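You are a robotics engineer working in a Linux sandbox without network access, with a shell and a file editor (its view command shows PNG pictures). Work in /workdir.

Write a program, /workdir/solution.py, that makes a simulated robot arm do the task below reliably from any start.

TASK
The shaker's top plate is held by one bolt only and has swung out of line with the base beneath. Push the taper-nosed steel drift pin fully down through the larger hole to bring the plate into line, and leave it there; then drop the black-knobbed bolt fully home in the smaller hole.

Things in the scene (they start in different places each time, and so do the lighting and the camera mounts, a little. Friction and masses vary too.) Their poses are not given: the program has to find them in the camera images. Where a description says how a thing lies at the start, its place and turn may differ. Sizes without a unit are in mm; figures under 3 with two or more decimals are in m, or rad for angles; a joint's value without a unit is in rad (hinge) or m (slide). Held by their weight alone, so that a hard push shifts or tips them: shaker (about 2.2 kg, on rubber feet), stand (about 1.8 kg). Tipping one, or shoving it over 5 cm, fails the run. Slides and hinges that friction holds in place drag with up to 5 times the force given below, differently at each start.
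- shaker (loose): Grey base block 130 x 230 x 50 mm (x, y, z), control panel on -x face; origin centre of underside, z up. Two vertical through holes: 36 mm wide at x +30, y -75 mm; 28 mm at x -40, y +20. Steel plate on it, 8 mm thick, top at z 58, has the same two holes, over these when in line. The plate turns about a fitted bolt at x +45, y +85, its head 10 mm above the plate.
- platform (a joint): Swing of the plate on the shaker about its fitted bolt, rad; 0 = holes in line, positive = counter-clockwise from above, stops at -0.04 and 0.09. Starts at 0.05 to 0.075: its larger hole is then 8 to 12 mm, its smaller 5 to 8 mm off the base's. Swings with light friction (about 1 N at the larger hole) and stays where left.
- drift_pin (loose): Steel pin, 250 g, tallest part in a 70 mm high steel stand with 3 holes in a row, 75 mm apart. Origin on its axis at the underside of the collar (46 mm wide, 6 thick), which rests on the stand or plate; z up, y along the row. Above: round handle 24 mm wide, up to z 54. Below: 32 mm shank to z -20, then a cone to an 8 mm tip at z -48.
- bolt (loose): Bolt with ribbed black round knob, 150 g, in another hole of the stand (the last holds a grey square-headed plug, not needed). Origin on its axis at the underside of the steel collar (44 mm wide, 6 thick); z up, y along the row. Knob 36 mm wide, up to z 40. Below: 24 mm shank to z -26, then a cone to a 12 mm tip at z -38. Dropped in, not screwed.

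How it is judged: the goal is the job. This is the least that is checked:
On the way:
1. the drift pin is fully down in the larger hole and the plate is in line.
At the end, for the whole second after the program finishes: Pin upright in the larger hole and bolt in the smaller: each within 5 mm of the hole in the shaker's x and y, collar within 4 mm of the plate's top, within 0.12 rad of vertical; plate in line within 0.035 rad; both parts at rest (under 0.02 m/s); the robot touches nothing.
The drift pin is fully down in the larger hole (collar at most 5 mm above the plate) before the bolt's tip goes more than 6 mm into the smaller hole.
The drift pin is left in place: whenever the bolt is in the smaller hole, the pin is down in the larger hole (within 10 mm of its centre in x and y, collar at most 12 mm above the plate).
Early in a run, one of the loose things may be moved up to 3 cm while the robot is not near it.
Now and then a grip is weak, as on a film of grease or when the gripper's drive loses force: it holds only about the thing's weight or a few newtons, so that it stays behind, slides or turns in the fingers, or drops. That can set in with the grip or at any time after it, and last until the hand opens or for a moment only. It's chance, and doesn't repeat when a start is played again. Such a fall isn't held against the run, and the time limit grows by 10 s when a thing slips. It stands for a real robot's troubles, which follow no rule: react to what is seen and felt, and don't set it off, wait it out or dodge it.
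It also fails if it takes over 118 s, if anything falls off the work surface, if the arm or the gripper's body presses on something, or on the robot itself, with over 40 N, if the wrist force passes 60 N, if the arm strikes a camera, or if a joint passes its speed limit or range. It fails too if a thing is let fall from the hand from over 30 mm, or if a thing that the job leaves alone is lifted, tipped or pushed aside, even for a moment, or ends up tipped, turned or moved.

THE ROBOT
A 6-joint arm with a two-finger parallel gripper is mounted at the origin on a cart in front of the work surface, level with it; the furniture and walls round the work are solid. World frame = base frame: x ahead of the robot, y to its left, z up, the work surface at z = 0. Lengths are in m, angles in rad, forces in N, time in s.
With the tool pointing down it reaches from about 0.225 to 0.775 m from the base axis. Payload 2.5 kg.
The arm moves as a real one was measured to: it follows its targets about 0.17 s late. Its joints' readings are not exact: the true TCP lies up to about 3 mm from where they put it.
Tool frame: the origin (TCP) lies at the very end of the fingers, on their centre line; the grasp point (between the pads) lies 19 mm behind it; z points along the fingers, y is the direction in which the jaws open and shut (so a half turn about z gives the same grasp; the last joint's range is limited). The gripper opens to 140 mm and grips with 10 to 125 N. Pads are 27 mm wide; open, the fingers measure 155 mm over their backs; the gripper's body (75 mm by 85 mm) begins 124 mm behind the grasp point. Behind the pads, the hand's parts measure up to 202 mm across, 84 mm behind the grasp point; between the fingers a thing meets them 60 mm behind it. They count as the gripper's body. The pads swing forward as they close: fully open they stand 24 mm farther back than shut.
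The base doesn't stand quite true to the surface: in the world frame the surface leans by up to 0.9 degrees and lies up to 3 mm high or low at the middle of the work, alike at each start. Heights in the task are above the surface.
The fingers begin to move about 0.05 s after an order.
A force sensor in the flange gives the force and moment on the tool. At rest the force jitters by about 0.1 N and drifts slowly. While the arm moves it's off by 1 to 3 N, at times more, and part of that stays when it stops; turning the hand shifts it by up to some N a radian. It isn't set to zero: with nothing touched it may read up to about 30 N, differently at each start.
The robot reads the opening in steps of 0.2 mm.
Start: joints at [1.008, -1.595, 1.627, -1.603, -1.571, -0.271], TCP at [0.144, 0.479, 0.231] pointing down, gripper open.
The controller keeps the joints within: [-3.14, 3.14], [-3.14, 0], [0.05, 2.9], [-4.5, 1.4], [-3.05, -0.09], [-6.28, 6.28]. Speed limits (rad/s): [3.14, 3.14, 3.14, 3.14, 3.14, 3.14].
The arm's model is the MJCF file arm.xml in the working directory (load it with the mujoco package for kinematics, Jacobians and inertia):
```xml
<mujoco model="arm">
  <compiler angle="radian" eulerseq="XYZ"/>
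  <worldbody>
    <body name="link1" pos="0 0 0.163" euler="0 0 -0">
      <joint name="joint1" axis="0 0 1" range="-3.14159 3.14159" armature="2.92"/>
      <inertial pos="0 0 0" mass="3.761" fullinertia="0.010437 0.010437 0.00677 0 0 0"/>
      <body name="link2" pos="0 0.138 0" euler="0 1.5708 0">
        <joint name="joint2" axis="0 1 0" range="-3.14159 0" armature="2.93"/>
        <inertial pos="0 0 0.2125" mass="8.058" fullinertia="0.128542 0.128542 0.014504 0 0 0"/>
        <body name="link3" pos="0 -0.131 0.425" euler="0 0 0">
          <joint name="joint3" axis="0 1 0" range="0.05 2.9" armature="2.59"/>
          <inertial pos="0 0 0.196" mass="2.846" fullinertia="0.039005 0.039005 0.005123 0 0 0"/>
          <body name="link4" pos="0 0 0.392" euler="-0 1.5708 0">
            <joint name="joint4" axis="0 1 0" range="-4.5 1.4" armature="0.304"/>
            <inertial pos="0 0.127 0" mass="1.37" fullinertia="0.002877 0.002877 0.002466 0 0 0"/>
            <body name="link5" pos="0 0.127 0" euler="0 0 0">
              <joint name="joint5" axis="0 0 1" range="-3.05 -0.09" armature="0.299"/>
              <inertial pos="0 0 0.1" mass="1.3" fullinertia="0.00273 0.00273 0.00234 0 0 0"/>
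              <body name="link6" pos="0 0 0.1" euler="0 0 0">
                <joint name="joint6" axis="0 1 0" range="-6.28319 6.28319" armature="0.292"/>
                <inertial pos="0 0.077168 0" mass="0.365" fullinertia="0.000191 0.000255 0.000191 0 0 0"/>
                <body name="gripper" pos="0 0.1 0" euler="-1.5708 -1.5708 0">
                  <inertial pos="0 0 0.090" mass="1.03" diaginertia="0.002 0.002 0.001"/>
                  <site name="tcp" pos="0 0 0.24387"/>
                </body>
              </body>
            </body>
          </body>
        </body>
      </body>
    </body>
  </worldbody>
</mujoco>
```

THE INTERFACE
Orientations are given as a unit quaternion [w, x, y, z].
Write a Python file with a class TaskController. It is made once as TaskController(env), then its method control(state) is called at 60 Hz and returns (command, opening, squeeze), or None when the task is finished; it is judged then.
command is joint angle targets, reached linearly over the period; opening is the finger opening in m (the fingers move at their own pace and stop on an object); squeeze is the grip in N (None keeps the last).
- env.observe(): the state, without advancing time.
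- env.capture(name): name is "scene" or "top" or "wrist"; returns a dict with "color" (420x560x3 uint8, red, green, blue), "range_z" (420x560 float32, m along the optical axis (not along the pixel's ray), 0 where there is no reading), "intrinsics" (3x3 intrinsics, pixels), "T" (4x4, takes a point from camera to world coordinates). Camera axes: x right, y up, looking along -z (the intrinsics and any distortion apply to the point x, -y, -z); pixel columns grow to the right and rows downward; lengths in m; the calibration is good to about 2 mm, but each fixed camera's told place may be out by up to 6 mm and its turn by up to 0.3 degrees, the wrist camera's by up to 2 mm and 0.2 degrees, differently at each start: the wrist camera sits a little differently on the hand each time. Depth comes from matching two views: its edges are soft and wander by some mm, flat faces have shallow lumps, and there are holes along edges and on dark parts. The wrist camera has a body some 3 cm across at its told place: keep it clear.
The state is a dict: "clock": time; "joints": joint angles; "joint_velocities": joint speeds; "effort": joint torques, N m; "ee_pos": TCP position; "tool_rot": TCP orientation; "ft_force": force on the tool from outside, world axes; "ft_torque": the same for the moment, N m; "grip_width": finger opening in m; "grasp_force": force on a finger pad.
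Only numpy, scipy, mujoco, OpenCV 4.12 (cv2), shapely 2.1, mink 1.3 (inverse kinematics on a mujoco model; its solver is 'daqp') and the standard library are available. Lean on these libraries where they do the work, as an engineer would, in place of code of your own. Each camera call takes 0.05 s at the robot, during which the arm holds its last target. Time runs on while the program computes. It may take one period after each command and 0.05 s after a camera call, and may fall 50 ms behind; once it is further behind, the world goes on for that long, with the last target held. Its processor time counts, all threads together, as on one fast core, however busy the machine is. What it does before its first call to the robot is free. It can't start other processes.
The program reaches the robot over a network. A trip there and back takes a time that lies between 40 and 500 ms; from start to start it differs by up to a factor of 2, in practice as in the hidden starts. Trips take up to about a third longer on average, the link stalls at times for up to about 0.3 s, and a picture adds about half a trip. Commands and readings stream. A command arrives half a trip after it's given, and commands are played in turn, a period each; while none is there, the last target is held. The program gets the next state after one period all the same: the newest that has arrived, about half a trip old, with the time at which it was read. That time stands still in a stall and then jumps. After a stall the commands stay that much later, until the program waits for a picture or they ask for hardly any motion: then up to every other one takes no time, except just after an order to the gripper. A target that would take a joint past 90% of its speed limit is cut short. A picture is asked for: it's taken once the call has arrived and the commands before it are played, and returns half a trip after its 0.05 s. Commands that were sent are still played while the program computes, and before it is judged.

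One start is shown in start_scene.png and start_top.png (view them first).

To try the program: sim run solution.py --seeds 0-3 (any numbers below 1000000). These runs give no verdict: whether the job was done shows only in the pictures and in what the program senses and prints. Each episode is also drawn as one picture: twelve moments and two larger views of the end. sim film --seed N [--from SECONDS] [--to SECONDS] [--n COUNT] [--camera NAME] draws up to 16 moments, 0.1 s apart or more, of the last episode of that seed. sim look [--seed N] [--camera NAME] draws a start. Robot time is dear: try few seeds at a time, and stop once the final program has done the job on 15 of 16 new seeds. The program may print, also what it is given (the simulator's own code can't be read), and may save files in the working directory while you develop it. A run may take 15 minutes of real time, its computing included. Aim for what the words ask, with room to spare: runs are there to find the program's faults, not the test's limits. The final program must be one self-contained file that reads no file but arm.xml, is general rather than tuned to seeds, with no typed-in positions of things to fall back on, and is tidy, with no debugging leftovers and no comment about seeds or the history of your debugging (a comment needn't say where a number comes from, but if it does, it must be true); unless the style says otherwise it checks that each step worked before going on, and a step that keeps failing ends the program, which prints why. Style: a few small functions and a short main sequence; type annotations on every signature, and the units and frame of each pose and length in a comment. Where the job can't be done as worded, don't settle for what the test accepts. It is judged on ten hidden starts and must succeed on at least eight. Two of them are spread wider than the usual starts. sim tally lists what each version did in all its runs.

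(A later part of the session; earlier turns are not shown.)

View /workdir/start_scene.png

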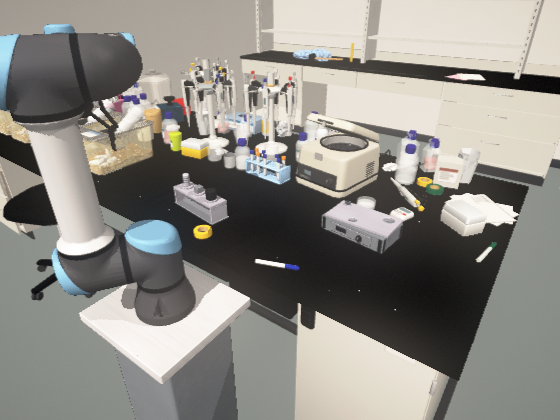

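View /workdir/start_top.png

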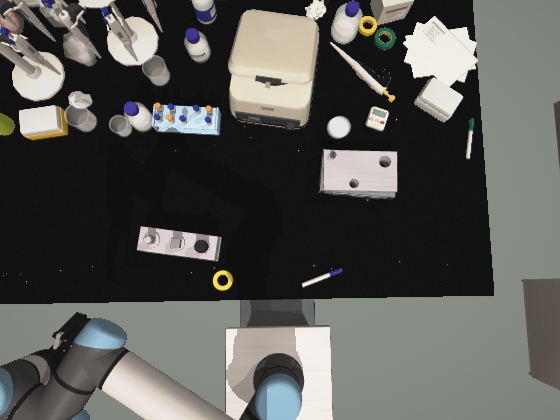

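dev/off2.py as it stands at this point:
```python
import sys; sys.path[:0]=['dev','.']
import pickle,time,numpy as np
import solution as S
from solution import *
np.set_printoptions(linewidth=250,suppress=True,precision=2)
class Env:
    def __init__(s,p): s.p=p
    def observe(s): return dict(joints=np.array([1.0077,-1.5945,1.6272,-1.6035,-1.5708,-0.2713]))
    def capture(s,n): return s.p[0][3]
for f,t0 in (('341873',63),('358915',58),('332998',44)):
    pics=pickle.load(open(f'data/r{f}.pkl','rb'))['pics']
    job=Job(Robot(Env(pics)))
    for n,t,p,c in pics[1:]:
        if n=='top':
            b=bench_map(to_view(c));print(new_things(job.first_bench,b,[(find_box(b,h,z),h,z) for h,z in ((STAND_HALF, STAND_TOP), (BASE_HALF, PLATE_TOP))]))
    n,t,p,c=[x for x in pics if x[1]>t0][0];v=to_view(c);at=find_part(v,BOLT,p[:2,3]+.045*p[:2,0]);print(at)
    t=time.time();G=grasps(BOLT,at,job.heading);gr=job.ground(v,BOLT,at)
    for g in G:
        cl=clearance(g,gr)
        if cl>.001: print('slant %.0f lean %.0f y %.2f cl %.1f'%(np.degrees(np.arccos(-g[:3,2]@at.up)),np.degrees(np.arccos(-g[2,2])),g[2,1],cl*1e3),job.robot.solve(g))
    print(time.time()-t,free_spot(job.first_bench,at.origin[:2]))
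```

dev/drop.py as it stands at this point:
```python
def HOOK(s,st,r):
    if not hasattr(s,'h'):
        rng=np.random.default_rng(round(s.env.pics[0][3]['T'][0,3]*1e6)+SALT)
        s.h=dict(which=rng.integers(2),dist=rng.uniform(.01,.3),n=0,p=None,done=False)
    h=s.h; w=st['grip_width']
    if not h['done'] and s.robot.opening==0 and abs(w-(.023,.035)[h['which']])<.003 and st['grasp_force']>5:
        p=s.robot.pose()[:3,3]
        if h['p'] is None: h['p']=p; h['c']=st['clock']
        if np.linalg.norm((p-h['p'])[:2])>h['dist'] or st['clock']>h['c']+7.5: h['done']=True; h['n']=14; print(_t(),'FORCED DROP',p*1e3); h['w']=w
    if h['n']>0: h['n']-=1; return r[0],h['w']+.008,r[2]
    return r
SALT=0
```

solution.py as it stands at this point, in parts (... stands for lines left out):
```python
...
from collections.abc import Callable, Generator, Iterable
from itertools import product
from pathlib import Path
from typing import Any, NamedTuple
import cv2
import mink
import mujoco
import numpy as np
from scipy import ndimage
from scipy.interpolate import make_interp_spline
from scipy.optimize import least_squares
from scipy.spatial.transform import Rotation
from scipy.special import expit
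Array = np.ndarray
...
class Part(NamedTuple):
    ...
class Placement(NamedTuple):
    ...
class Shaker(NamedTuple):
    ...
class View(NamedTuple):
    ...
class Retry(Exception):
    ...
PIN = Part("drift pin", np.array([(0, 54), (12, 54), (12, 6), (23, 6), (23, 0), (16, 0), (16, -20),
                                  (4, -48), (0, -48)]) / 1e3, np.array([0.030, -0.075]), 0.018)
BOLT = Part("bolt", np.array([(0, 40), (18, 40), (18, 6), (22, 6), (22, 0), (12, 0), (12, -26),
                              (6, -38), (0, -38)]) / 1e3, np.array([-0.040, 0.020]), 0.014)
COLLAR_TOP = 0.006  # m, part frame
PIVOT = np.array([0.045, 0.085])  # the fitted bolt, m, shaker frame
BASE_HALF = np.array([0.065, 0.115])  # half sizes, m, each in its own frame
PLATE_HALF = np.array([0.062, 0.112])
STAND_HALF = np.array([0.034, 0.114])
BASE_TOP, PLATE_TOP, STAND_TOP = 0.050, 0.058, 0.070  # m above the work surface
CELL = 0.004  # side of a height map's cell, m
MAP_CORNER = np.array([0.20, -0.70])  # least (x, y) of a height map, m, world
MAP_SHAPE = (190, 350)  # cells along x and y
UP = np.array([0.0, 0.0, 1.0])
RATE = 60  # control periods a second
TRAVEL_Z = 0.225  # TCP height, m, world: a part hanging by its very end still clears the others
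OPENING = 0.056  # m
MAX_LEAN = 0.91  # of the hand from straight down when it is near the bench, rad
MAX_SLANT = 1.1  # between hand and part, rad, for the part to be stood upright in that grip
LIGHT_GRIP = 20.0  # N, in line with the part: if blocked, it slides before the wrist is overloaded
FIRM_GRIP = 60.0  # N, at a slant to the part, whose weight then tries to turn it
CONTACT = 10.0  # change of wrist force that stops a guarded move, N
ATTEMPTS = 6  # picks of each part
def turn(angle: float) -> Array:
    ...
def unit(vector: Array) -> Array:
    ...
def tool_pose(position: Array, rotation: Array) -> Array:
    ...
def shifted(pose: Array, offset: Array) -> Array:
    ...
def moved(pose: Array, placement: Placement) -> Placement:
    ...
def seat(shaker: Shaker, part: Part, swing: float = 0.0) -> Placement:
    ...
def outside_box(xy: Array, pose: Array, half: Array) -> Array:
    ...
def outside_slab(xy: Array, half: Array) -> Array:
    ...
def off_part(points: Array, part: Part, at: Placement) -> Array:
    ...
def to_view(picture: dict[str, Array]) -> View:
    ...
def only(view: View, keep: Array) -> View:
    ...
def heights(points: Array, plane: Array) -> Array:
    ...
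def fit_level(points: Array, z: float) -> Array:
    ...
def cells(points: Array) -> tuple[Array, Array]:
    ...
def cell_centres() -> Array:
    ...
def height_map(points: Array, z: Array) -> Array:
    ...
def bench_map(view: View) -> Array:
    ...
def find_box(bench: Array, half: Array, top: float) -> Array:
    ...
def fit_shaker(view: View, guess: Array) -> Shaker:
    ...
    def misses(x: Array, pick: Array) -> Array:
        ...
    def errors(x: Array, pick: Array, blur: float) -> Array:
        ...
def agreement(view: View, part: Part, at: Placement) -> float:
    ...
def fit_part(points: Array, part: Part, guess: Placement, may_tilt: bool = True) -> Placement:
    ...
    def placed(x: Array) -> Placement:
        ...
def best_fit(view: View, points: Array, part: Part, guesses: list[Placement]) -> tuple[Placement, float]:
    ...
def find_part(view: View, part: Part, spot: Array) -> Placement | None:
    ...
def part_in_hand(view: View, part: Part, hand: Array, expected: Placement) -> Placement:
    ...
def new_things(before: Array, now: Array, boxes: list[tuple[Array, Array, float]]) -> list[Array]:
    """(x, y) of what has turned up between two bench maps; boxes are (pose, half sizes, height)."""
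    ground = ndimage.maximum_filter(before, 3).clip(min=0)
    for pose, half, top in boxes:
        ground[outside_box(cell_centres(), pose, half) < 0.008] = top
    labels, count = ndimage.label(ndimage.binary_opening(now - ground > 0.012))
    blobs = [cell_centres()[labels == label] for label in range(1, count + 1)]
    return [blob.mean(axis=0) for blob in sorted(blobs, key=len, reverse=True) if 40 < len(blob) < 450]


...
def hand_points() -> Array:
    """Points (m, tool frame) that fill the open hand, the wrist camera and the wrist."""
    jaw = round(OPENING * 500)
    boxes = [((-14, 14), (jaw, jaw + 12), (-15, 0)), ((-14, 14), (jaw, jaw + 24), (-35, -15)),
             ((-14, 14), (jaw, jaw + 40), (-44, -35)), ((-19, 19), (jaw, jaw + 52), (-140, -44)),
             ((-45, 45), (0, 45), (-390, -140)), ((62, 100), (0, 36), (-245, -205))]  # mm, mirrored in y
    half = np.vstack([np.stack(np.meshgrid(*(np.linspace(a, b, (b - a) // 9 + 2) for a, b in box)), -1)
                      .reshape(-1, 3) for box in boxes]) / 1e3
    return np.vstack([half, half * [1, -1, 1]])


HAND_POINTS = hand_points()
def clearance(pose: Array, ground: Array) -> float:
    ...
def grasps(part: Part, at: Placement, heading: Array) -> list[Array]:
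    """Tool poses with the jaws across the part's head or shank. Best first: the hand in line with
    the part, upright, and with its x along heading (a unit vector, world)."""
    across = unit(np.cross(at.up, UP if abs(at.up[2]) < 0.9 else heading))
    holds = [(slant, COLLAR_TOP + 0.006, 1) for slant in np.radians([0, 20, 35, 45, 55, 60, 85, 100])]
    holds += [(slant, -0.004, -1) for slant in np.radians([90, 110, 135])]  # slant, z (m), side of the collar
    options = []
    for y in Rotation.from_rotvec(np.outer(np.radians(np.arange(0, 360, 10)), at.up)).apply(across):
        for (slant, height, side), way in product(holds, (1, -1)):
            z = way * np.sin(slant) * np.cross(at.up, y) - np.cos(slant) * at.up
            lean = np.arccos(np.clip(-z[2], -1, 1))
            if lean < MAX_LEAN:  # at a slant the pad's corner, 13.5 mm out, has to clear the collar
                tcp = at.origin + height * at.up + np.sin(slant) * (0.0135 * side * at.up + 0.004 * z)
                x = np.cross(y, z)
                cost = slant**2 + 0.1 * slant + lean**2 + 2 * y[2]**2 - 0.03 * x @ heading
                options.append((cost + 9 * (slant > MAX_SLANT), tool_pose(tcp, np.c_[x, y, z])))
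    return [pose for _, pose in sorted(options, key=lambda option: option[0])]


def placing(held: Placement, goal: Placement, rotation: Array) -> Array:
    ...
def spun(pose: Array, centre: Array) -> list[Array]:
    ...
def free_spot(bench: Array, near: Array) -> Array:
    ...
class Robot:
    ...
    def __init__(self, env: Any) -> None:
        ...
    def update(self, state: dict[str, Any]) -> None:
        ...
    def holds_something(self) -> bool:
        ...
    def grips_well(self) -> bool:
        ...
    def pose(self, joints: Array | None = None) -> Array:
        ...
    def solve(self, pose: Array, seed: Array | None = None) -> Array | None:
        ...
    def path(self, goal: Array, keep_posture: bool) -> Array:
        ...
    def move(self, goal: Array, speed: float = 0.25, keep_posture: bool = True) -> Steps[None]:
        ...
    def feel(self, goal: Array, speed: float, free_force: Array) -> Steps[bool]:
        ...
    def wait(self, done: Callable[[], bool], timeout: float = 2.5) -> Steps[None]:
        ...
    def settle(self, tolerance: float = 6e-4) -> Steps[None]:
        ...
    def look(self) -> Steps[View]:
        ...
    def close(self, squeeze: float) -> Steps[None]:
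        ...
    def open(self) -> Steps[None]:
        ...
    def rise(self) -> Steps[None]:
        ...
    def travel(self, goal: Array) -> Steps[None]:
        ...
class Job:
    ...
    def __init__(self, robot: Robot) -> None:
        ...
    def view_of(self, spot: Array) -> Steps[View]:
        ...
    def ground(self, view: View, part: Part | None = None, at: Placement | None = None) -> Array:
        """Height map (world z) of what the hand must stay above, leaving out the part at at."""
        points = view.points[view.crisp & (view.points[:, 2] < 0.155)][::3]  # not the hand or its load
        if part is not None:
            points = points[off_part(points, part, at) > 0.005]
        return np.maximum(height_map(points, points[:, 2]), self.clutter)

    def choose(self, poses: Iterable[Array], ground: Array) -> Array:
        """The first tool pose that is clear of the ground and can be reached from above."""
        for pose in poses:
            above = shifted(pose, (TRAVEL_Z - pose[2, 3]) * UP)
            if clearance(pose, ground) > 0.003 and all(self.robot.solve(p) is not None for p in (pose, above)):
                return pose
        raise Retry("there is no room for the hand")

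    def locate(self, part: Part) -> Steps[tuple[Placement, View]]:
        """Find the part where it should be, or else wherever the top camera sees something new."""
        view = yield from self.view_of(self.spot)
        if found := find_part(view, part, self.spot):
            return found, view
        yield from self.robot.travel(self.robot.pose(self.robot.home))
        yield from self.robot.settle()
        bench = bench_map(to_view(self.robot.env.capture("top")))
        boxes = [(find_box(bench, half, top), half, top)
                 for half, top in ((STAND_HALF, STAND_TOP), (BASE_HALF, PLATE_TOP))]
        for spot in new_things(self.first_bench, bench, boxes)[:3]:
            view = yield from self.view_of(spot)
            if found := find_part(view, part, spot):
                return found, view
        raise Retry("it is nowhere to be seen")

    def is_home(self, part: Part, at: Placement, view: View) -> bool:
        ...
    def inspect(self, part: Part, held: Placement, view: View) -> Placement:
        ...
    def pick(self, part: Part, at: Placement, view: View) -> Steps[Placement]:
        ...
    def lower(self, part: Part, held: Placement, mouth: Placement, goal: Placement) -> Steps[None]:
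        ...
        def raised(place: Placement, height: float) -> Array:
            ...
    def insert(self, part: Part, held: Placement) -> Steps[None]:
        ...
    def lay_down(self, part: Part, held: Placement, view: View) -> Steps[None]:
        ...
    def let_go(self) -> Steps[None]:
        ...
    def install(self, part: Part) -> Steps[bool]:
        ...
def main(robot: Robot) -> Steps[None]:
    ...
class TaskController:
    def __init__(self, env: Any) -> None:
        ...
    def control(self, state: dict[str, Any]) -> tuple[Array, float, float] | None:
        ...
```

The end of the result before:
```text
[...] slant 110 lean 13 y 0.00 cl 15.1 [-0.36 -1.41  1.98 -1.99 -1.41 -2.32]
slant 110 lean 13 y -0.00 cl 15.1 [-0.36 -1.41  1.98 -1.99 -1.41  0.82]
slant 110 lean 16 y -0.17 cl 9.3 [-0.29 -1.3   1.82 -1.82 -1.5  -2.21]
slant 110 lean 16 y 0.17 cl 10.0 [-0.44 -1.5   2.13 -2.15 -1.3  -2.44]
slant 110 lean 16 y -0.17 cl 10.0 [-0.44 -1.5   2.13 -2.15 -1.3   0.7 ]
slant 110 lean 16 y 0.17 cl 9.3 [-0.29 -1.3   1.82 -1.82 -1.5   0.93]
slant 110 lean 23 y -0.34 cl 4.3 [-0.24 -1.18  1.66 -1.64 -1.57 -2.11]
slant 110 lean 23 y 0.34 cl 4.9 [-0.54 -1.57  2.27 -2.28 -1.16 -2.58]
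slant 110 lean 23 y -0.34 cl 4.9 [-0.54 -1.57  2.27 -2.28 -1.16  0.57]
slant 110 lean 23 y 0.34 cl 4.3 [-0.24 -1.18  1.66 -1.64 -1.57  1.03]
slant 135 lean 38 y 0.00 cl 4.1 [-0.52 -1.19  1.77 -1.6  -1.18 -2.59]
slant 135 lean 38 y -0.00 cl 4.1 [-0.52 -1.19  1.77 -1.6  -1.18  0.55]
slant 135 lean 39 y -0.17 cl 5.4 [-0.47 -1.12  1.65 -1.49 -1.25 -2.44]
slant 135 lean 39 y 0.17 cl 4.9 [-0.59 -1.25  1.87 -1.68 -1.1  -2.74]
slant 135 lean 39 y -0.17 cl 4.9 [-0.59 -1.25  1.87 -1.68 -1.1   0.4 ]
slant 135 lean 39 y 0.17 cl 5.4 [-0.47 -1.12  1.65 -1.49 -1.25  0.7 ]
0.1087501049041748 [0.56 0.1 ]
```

```bash
cd /workdir; cat >> dev/off2.py <<'E'
    if f=='341873':
        for g in sorted(G,key=lambda g:-clearance(g,gr))[:8]:
            P=HAND_POINTS@g[:3,:3].T+g[:3,3];i=(P[:,2]-gr[cells(P)]).argmin()
            print('slant %.0f y %.2f cl %.1f'%(np.degrees(np.arccos(-g[:3,2]@at.up)),g[2,1],1e3*clearance(g,gr)),HAND_POINTS[i]*1e3,P[i]*1e3,job.clutter[cells(P)][i])
        im=cv2.applyColorMap((np.clip((gr+.01)/.1,0,1)*255).astype('u1'),cv2.COLORMAP_TURBO)[10:90,170:250];cv2.imwrite('pics/m.png',cv2.resize(im,None,fx=8,fy=8,interpolation=0));break
E
python dev/off2.py
```

View /workdir/pics/m.png

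```text
[array([0.37, 0.13]), array([0.52, 0.15]), array([ 0.6 , -0.02])]
Placement(origin=array([0.37, 0.13, 0.02]), up=array([ 0.48, -0.87, -0.11]))
0.06839680671691895 [ 0.42 -0.03]
slant 110 y -0.00 cl 0.0 [  0. -40.   0.] [327.47 127.19  17.22] 0.003616841078910374
slant 110 y 0.00 cl 0.0 [ 0. 40.  0.] [327.47 127.19  17.22] 0.003616841078910374
slant 90 y -0.00 cl -1.3 [-14. -40.   0.] [333.2  116.91  15.42] 0.0012686221518823076
slant 90 y 0.00 cl -1.3 [14. 40.  0.] [333.2  116.91  15.42] 0.0012686221518823076
slant 135 y 0.17 cl -4.1 [  0. -40.   0.] [329.87 124.84  11.44] 0.0010303498615210436
slant 135 y -0.17 cl -4.1 [ 0. 40.  0.] [329.87 124.84  11.44] 0.0010303498615210436
slant 110 y 0.17 cl -4.4 [ -7. -40.   0.] [331.11 122.32  11.98] 0.0006034480917294464
slant 110 y -0.17 cl -4.4 [ 7. 40.  0.] [331.11 122.32  11.98] 0.0006034480917294464
```

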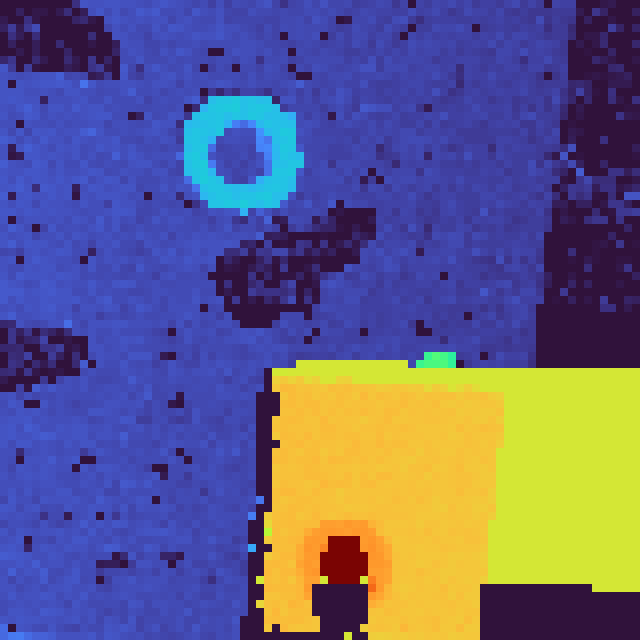

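```bash
cd /workdir; python - <<'E'
s=open('solution.py').read()
def rep(a,b):
    global s
    assert s.count(a)==1,a
    s=s.replace(a,b)
def between(a,b,t):
    global s
    i=s.index(a);j=s.index(b,i); s=s[:i]+t+s[j:]
between("    boxes = [((-14, 14)","    half = np","""    boxes = [((-14, 14), (16, jaw), (-3, -1)),  # (x, y, z) ranges, mm, mirrored in y; first the pads' sweep
             ((-14, 14), (jaw, jaw + 12), (-15, -3)), ((-14, 14), (jaw, jaw + 24), (-35, -15)),
             ((-14, 14), (jaw, jaw + 40), (-44, -35)), ((-19, 19), (jaw, jaw + 52), (-140, -44)),
             ((-45, 45), (0, 45), (-390, -140)), ((62, 100), (0, 36), (-245, -205))]
""")
rep("    holds += [(slant, -0.004, -1) for slant in np.radians([90, 110, 135])]  # slant, z (m), side of the collar\n",
"    holds += [(slant, z, -1) for slant in np.radians([90, 110, 135]) for z in (-0.003, -0.008)]\n")
rep("    holds = [(slant,","    # A hold: slant between hand and part (rad), the pads' limit in z (m, part frame), side of the collar.\n    holds = [(slant,")
between("    def choose(","    def locate(",'''    def choose(self, poses: Iterable[Array], ground: Array) -> Array:
        """The first tool pose that is clear of the ground and the arm's base, and can be reached from above."""
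        for pose in poses:
            wrist, above = pose[:2, 3] - 0.344 * pose[:2, 2], shifted(pose, (TRAVEL_Z - pose[2, 3]) * UP)
            if (np.linalg.norm(wrist) > 0.26 and clearance(pose, ground) > 0.003
                    and self.robot.solve(pose) is not None and self.robot.solve(above) is not None):
                return pose
        raise Retry("there is no room for the hand")

''')
rep("ndimage.binary_opening(now - ground > 0.012)","ndimage.binary_opening((now - ground > 0.012) & (now < 0.14))")
open('solution.py','w').write(s)
E
python dev/off2.py | head -8
cat solution.py dev/wrap.py dev/drop.py > dbg.py; sim run dbg.py --seeds 6,9 | grep -v fit_sh;  sed 's/which=rng.integers(2)/which=0/' dbg.py > dbg2.py; sim run dbg2.py --seeds 10-13 | grep -v fit_sh
```

```text
[array([0.37, 0.13]), array([0.52, 0.15]), array([ 0.6 , -0.02])]
Placement(origin=array([0.37, 0.13, 0.02]), up=array([ 0.48, -0.87, -0.11]))
slant 90 lean 6 y -0.00 cl 1.8 [-0.05 -1.69  2.29 -2.11 -1.48 -2.14]
slant 90 lean 6 y -0.00 cl 2.5 [-0.04 -1.69  2.29 -2.11 -1.48 -2.12]
slant 90 lean 6 y 0.00 cl 1.8 [-0.05 -1.69  2.29 -2.11 -1.48  1.01]
slant 90 lean 6 y 0.00 cl 2.5 [-0.04 -1.69  2.29 -2.11 -1.48  1.02]
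slant 110 lean 14 y -0.00 cl 2.8 [ 0.24 -1.67  2.34 -2.3  -1.8  -1.85]
slant 110 lean 14 y -0.00 cl 6.7 [ 0.25 -1.67  2.33 -2.29 -1.8  -1.84]
seed 6: ran (63.01 s, 2.96 s of it while the program computed)
  peaks (forces smoothed over 0.04 s; joint_speed as a share of its limit): {'wrist_N': 16.34, 'joint_speed': 0.39}
  printed:
      5.2 fit drift pin [586.5 -90.6  69.8] [  0.1   1.1 100. ] 1.00
      8.0 fit drift pin [586.5 -89.2  70.2] [  0.1   1.1 100. ] 0.98
     10.9 grip True [586.5 -89.   82.2] 23.0 20.9
     13.9 fit drift pin [-0.9  2.3 11.9] [  -0.    0. -100.] 0.98
     16.5 fit drift pin [-0.6  2.1 11.9] [  -0.    0. -100.] 0.98
     19.2 fit drift pin [-0.9  2.1 11.8] [  -0.    0. -100.] 0.96
     27.6 fit drift pin [522.5 150.7  55.2] [  0.1   1.3 100. ] 1.00
    drift pin: [ 0.4 -0.2 -0.1] mm from its seat, plate at 0.008 rad
     30.3 fit bolt [ 580.1 -165.2   70.8] [  0.1   1.1 100. ] 0.99
     30.3 fit bolt [593.6 -14.3  56.9] [  0.1   1.1 100. ] 0.73
     30.3 fit bolt [ 754.  -191.4    1. ] [  0.1   1.1 100. ] 0.94
     33.4 fit bolt [ 580.7 -163.4   71.2] [  0.1   1.1 100. ] 1.00
     35.9 grip True [ 580.8 -163.3   83.3] 34.6 20.5
     36.1 grip False [ 580.8 -163.3   83.3] 35.3 9.8
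    bolt, at 36 s: the grip did not take
     39.7 fit bolt [ 580.7 -165.2   70.7] [  0.1   1.1 100. ] 1.00
     39.7 fit bolt [ 751.3 -196.1    0.9] [  0.1   1.1 100. ] 0.94
     42.5 fit bolt [ 581.4 -163.5   71.2] [  0.1   1.1 100. ] 1.00
     45.0 FORCED DROP [ 581.4 -163.4   83.2]
     45.0 grip True [ 581.3 -163.4   83.2] 34.6 21.7
     45.5 grip False [ 581.4 -163.4   83.3] 37.0 0.0
     45.8 grip True [ 581.4 -163.4   83.3] 34.8 19.5
     47.9 fit bolt [-0.6  1.  12.1] [  -0.   -0. -100.] 1.00
     51.0 fit bolt [-0.6  1.5 12. ] [  -0.   -0. -100.] 1.00
     53.7 fit bolt [-0.3  2.  12.1] [  -0.   -0. -100.] 1.00
     61.2 fit bolt [460.1 249.3  54. ] [  0.    1.3 100. ] 1.00
    bolt: [-0.5 -0.5  0. ] mm from its seat, plate at 0.005 rad
    Done: the plate is in line, and the pin and the bolt are home.
    /workdir/data/r341873.pkl
seed 9: ran (97.82 s, 3.91 s of it while the program computed)
  peaks (forces smoothed over 0.04 s; joint_speed as a share of its limit): {'wrist_N': 25.24, 'joint_speed': 0.56}
  printed:
      4.8 fit drift pin [461.8  69.5  69.1] [  0.1   0.9 100. ] 0.99
      7.5 fit drift pin [461.6  70.7  68.8] [  0.1   0.9 100. ] 0.99
     10.4 grip True [461.7  70.8  80.9] 23.0 21.0
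     13.5 fit drift pin [-0.6  2.  12.4] [   0.   -0. -100.] 0.98
     16.8 fit drift pin [-0.5  2.6 12.6] [   0.   -0. -100.] 0.97
     19.5 fit drift pin [-0.7  2.4 12.5] [   0.   -0. -100.] 0.95
     27.8 fit drift pin [ 524.6 -303.    61.6] [  0.1   0.7 100. ] 0.99
    drift pin: [-0.5 -0.8 -0.3] mm from its seat, plate at 0.009 rad
     30.9 fit bolt [425.7 137.   56.4] [  0.1   0.9 100. ] 0.73
     30.9 fit bolt [498.3   5.2  69.7] [  0.1   0.9 100. ] 1.00
     33.8 fit bolt [497.9   6.5  69.6] [  0.1   0.9 100. ] 1.00
     36.2 grip True [498.1   6.6  81.7] 34.6 20.2
     39.4 fit bolt [-1.5  2.  12.3] [   0.   -0. -100.] 1.00
     39.7 FORCED DROP [492.9 -27.3 225. ]
     40.2 grip False [496.1  -5.9 224.9] 35.7 7.0
    bolt, at 42 s: it fell from the fingers
     44.6 fit bolt [368.6 -85.   23.8] [ 38.3 -91.7 -11.3] 0.99
     48.0 fit bolt [369.4 -84.9  23.1] [ 38.3 -91.7 -11.3] 1.00
     50.6 grip True [ 378.9 -107.5   16.5] 31.6 60.8
     53.4 grip False [390.3 -65.7 224.9] 34.0 23.5
     53.4 grip True [392.9 -56.3 224.9] 30.3 65.0
     61.6 fit bolt [490.  349.2  18.8] [ 37.7 -92.  -10.7] 1.00
     64.9 fit bolt [489.9 348.5  19.1] [ 37.7 -92.  -10.7] 0.98
     67.4 grip True [497.2 330.7  15. ] 32.5 45.4
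     67.7 grip False [497.3 330.7  15.1] 33.8 28.3
    bolt, at 68 s: the grip did not take
     71.8 fit bolt [490.9 350.7  18.7] [ 38.6 -91.7 -10. ] 1.00
     75.0 fit bolt [491. 350.  19.] [ 38.6 -91.7 -10. ] 0.99
     77.5 grip True [498.5 332.3  15. ] 32.5 45.3
     80.8 fit bolt [10.7  1.3 19.1] [-58.4  -0.3 -81.2] 1.00
     84.6 fit bolt [11.1  1.5 19.1] [-58.4  -0.3 -81.2] 1.00
     87.8 fit bolt [11.4  1.4 19.1] [-58.4  -0.3 -81.2] 1.00
     96.0 fit bolt [ 440.6 -220.7   60.4] [  0.1   0.7 100. ] 0.99
    bolt: [-0.3 -0.2 -0.3] mm from its seat, plate at -0.003 rad
    Done: the plate is in line, and the pin and the bolt are home.
    /workdir/data/r331708.pkl
seed 6 drawn, picture: /workdir/pics/film_16_6.png
seed 9 drawn, picture: /workdir/pics/film_16_9.png
2 run
seed 10: ran (64.96 s, 2.88 s of it while the program computed)
  peaks (forces smoothed over 0.04 s; joint_speed as a share of its limit): {'wrist_N': 9.02, 'joint_speed': 0.52}
  printed:
      5.5 fit drift pin [ 448.4 -334.8   70.4] [  0.2   0.8 100. ] 1.00
      8.1 fit drift pin [ 448.9 -333.9   70.6] [  0.2   0.8 100. ] 0.99
     10.7 grip True [ 449.  -333.9   82.7] 23.0 20.6
     13.5 fit drift pin [-0.4 -0.4 12.2] [   0.    0. -100.] 0.97
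     14.1 FORCED DROP [ 473.1 -242.4  225. ]
     14.5 grip False [ 465.4 -273.3  224.8] 27.1 0.0
    drift pin, at 16 s: it fell from the fingers
     19.1 fit drift pin [ 514.8 -144.5   19.6] [32.3 89.3 31.3] 1.00
     22.0 fit drift pin [ 516.  -145.6   21.1] [32.3 89.3 31.3] 0.93
     24.6 grip True [ 522.  -129.3   25.5] 20.6 60.4
     27.5 fit drift pin [-11.   -1.9  14.5] [ 57.4  -0.  -81.9] 0.95
     29.7 fit drift pin [-11.1  -1.4  14.7] [ 57.4  -0.  -81.9] 0.96
     32.3 fit drift pin [-11.3  -1.6  14.6] [ 57.4  -0.  -81.9] 0.91
     40.3 fit drift pin [566.8  84.3  54.7] [  0.1   1.2 100. ] 0.99
    drift pin: [ 1.4 -2.1  0. ] mm from its seat, plate at 0.014 rad
     43.3 fit bolt [ 460.6 -264.3   70. ] [  0.2   0.9 100. ] 0.99
     46.0 fit bolt [ 460.8 -263.5   70. ] [  0.2   0.9 100. ] 0.95
     48.2 grip True [ 461.1 -263.3   82.2] 34.6 20.9
     50.8 fit bolt [-2.  -0.8 12.2] [   0.    0. -100.] 1.00
     53.8 fit bolt [-2.  -0.7 12.2] [   0.    0. -100.] 1.00
     56.2 fit bolt [-2.2 -0.9 12.3] [   0.    0. -100.] 1.00
     63.2 fit bolt [516.4 192.6  53.4] [  0.1   1.2 100. ] 0.99
     63.2 fit bolt [568.4  83.   70.8] [  0.5 -19.1 -98.2] 0.66
    bolt: [-0.5 -0.7  0.1] mm from its seat, plate at 0.015 rad
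    Done: the plate is in line, and the pin and the bolt are home.
    /workdir/data/r346695.pkl
seed 11: ran (49.48 s, 2.77 s of it while the program computed)
  peaks (forces smoothed over 0.04 s; joint_speed as a share of its limit): {'wrist_N': 7.15, 'joint_speed': 0.5}
  printed:
      5.5 fit drift pin [449.8 -65.8  68.5] [ -0.2   1.1 100. ] 0.99
      8.6 fit drift pin [449.8 -66.1  68.6] [ -0.2   1.1 100. ] 0.98
     11.5 grip True [449.7 -66.   80.6] 23.0 21.4
     14.6 fit drift pin [-2.1  2.4 12.1] [   0.   -0. -100.] 0.96
     17.0 fit drift pin [-1.9  1.7 12.3] [   0.   -0. -100.] 0.96
     19.0 FORCED DROP [600.5  57.8 141.5]
    drift pin, at 20 s: it fell from the fingers
     23.1 fit drift pin [597.9  53.7  56.2] [ -0.3   1.3 100. ] 1.00
    drift pin: [ 1.  -1.8 -0.1] mm from its seat, plate at 0.008 rad
     25.9 fit bolt [ 417.7 -136.4   69.3] [ -0.2   1.1 100. ] 1.00
     28.7 fit bolt [ 418.9 -138.4   69. ] [ -0.2   1.1 100. ] 0.99
     31.3 grip True [ 419.6 -138.1   84.6] 32.5 59.1
     34.3 fit bolt [-3.   2.4 15.8] [ 34.2  -0.  -94. ] 0.99
     37.1 fit bolt [-3.   2.1 15.9] [ 34.2  -0.  -94. ] 0.99
     39.8 fit bolt [-3.   2.6 15.9] [ 34.2  -0.  -94. ] 0.97
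     47.6 fit bolt [554.  164.3  54.9] [ -0.3   1.4 100. ] 1.00
    bolt: [-2.5 -1.3 -0.1] mm from its seat, plate at 0.004 rad
    Done: the plate is in line, and the pin and the bolt are home.
    /workdir/data/r335118.pkl
seed 12: ran (89.02 s, 4.01 s of it while the program computed)
  peaks (forces smoothed over 0.04 s; joint_speed as a share of its limit): {'wrist_N': 4.77, 'joint_speed': 0.52}
  printed:
      3.7 fit drift pin [395.7 330.8  67.1] [  0.    1.3 100. ] 1.00
      6.4 fit drift pin [396.2 332.1  66.9] [  0.    1.3 100. ] 0.98
      9.1 grip True [396.4 332.3  79. ] 22.8 20.8
     12.1 fit drift pin [-0.1  0.6 12.5] [   0.   -0. -100.] 0.99
     12.7 FORCED DROP [401.9 307.5 225. ]
     13.2 grip False [400.3 314.2 224.8] 25.2 0.0
    drift pin, at 16 s: it fell from the fingers
     28.0 fit drift pin [578.1  69.6  21.8] [-76.  -55.5  33.7] 0.99
     31.1 fit drift pin [577.8  68.8  21.3] [-76.  -55.5  33.7] 0.95
     34.0 grip True [563.9  58.6  26.1] 20.2 54.9
     34.2 grip False [563.9  58.6  26.2] 22.1 25.0
    drift pin, at 35 s: the grip did not take
     38.3 fit drift pin [578.5  69.6  21.8] [-75.7 -56.1  33.4] 0.99
     41.2 fit drift pin [578.1  68.7  21.4] [-75.7 -56.1  33.4] 0.96
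     44.1 grip True [564.3  58.3  26.3] 20.2 60.0
     47.1 fit drift pin [ 9.8  0.2 15.9] [-57.4   0.  -81.9] 0.94
     50.3 fit drift pin [10.2 -0.3 16. ] [-57.4   0.  -81.9] 0.97
     53.1 fit drift pin [10.6 -0.2 15.9] [-57.4   0.  -81.9] 0.98
     61.4 fit drift pin [ 545.8 -328.3   63. ] [  0.2   0.9 100. ] 1.00
    drift pin: [ 0.1 -1.6 -0.2] mm from its seat, plate at 0.015 rad
     65.6 fit bolt [375.3 257.7  67.9] [  0.    1.3 100. ] 1.00
     65.6 fit bolt [414.5 404.9  54.1] [  0.    1.3 100. ] 0.83
     68.4 fit bolt [376.4 258.9  67.6] [  0.    1.3 100. ] 0.95
     70.9 grip True [376.6 259.1  79.7] 34.6 20.7
     73.9 fit bolt [-1.7  0.4 12.3] [   0.    0. -100.] 1.00
     77.3 fit bolt [-1.7  0.3 12.4] [   0.    0. -100.] 1.00
     80.0 fit bolt [-1.3  1.3 12.5] [   0.    0. -100.] 1.00
     87.2 fit bolt [ 493.8 -221.9   61.7] [  0.2   0.9 100. ] 1.00
    bolt: [-1.6 -0.9 -0.1] mm from its seat, plate at 0.012 rad
    Done: the plate is in line, and the pin and the bolt are home.
    /workdir/data/r338676.pkl
seed 13: ran (72.44 s, 3.97 s of it while the program computed)
  peaks (forces smoothed over 0.04 s; joint_speed as a share of its limit): {'wrist_N': 4.65, 'joint_speed': 0.52}
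  printed:
      4.4 fit drift pin [580.1 148.8  69.1] [ -0.4   1.2 100. ] 1.00
      6.8 fit drift pin [580.7 149.2  68.8] [ -0.4   1.2 100. ] 1.00
      9.4 grip True [580.6 149.6  80.9] 23.0 20.6
     12.1 fit drift pin [-1.1  3.2 12.4] [  -0.    0. -100.] 0.93
     13.1 FORCED DROP [ 540.7 -130.9  225. ]
     13.4 grip False [549.7 -78.9 224.8] 23.9 5.8
    drift pin, at 15 s: it fell from the fingers
     29.0 fit drift pin [ 664.2 -425.9   26.6] [-63.  -70.2  33.1] 1.00
     31.5 fit drift pin [ 663.4 -426.7   26.4] [-63.  -70.2  33.1] 0.96
     34.0 grip True [ 651.9 -439.6   31.2] 20.2 60.0
     36.8 fit drift pin [11.1  1.3 14.9] [-57.4   0.  -81.9] 0.99
     39.0 fit drift pin [11.6  1.2 14.7] [-57.4   0.  -81.9] 0.99
     41.5 fit drift pin [11.8  1.2 14.6] [-57.4   0.  -81.9] 0.98
     49.1 fit drift pin [ 535.5 -221.7   61.2] [ -0.2   0.9 100. ] 1.00
    drift pin: [ 1.1 -0.7 -0. ] mm from its seat, plate at 0.016 rad
     51.9 fit bolt [623.6 209.1  68.7] [ -0.4   1.2 100. ] 0.99
     51.9 fit bolt [668.7 270.3  55.9] [ -0.4   1.2 100. ] 0.78
     54.2 fit bolt [624.9 210.4  68.3] [ -0.4   1.2 100. ] 1.00
     56.3 grip True [625.  210.6  80.5] 34.6 20.3
     59.0 fit bolt [-1.   2.4 12.4] [  -0.   -0. -100.] 1.00
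     61.6 fit bolt [-0.5  1.3 12.3] [  -0.   -0. -100.] 1.00
     63.9 fit bolt [-0.3  2.9 12.3] [  -0.   -0. -100.] 1.00
     70.8 fit bolt [ 478.  -117.6   59.9] [ -0.2   0.9 100. ] 1.00
    bolt: [-1.4 -0.5 -0. ] mm from its seat, plate at 0.008 rad
    Done: the plate is in line, and the pin and the bolt are home.
    /workdir/data/r357927.pkl
seed 10 drawn, picture: /workdir/pics/film_20_10.png
seed 11 drawn, picture: /workdir/pics/film_20_11.png
seed 12 drawn, picture: /workdir/pics/film_20_12.png
seed 13 drawn, picture: /workdir/pics/film_20_13.png
4 run
```

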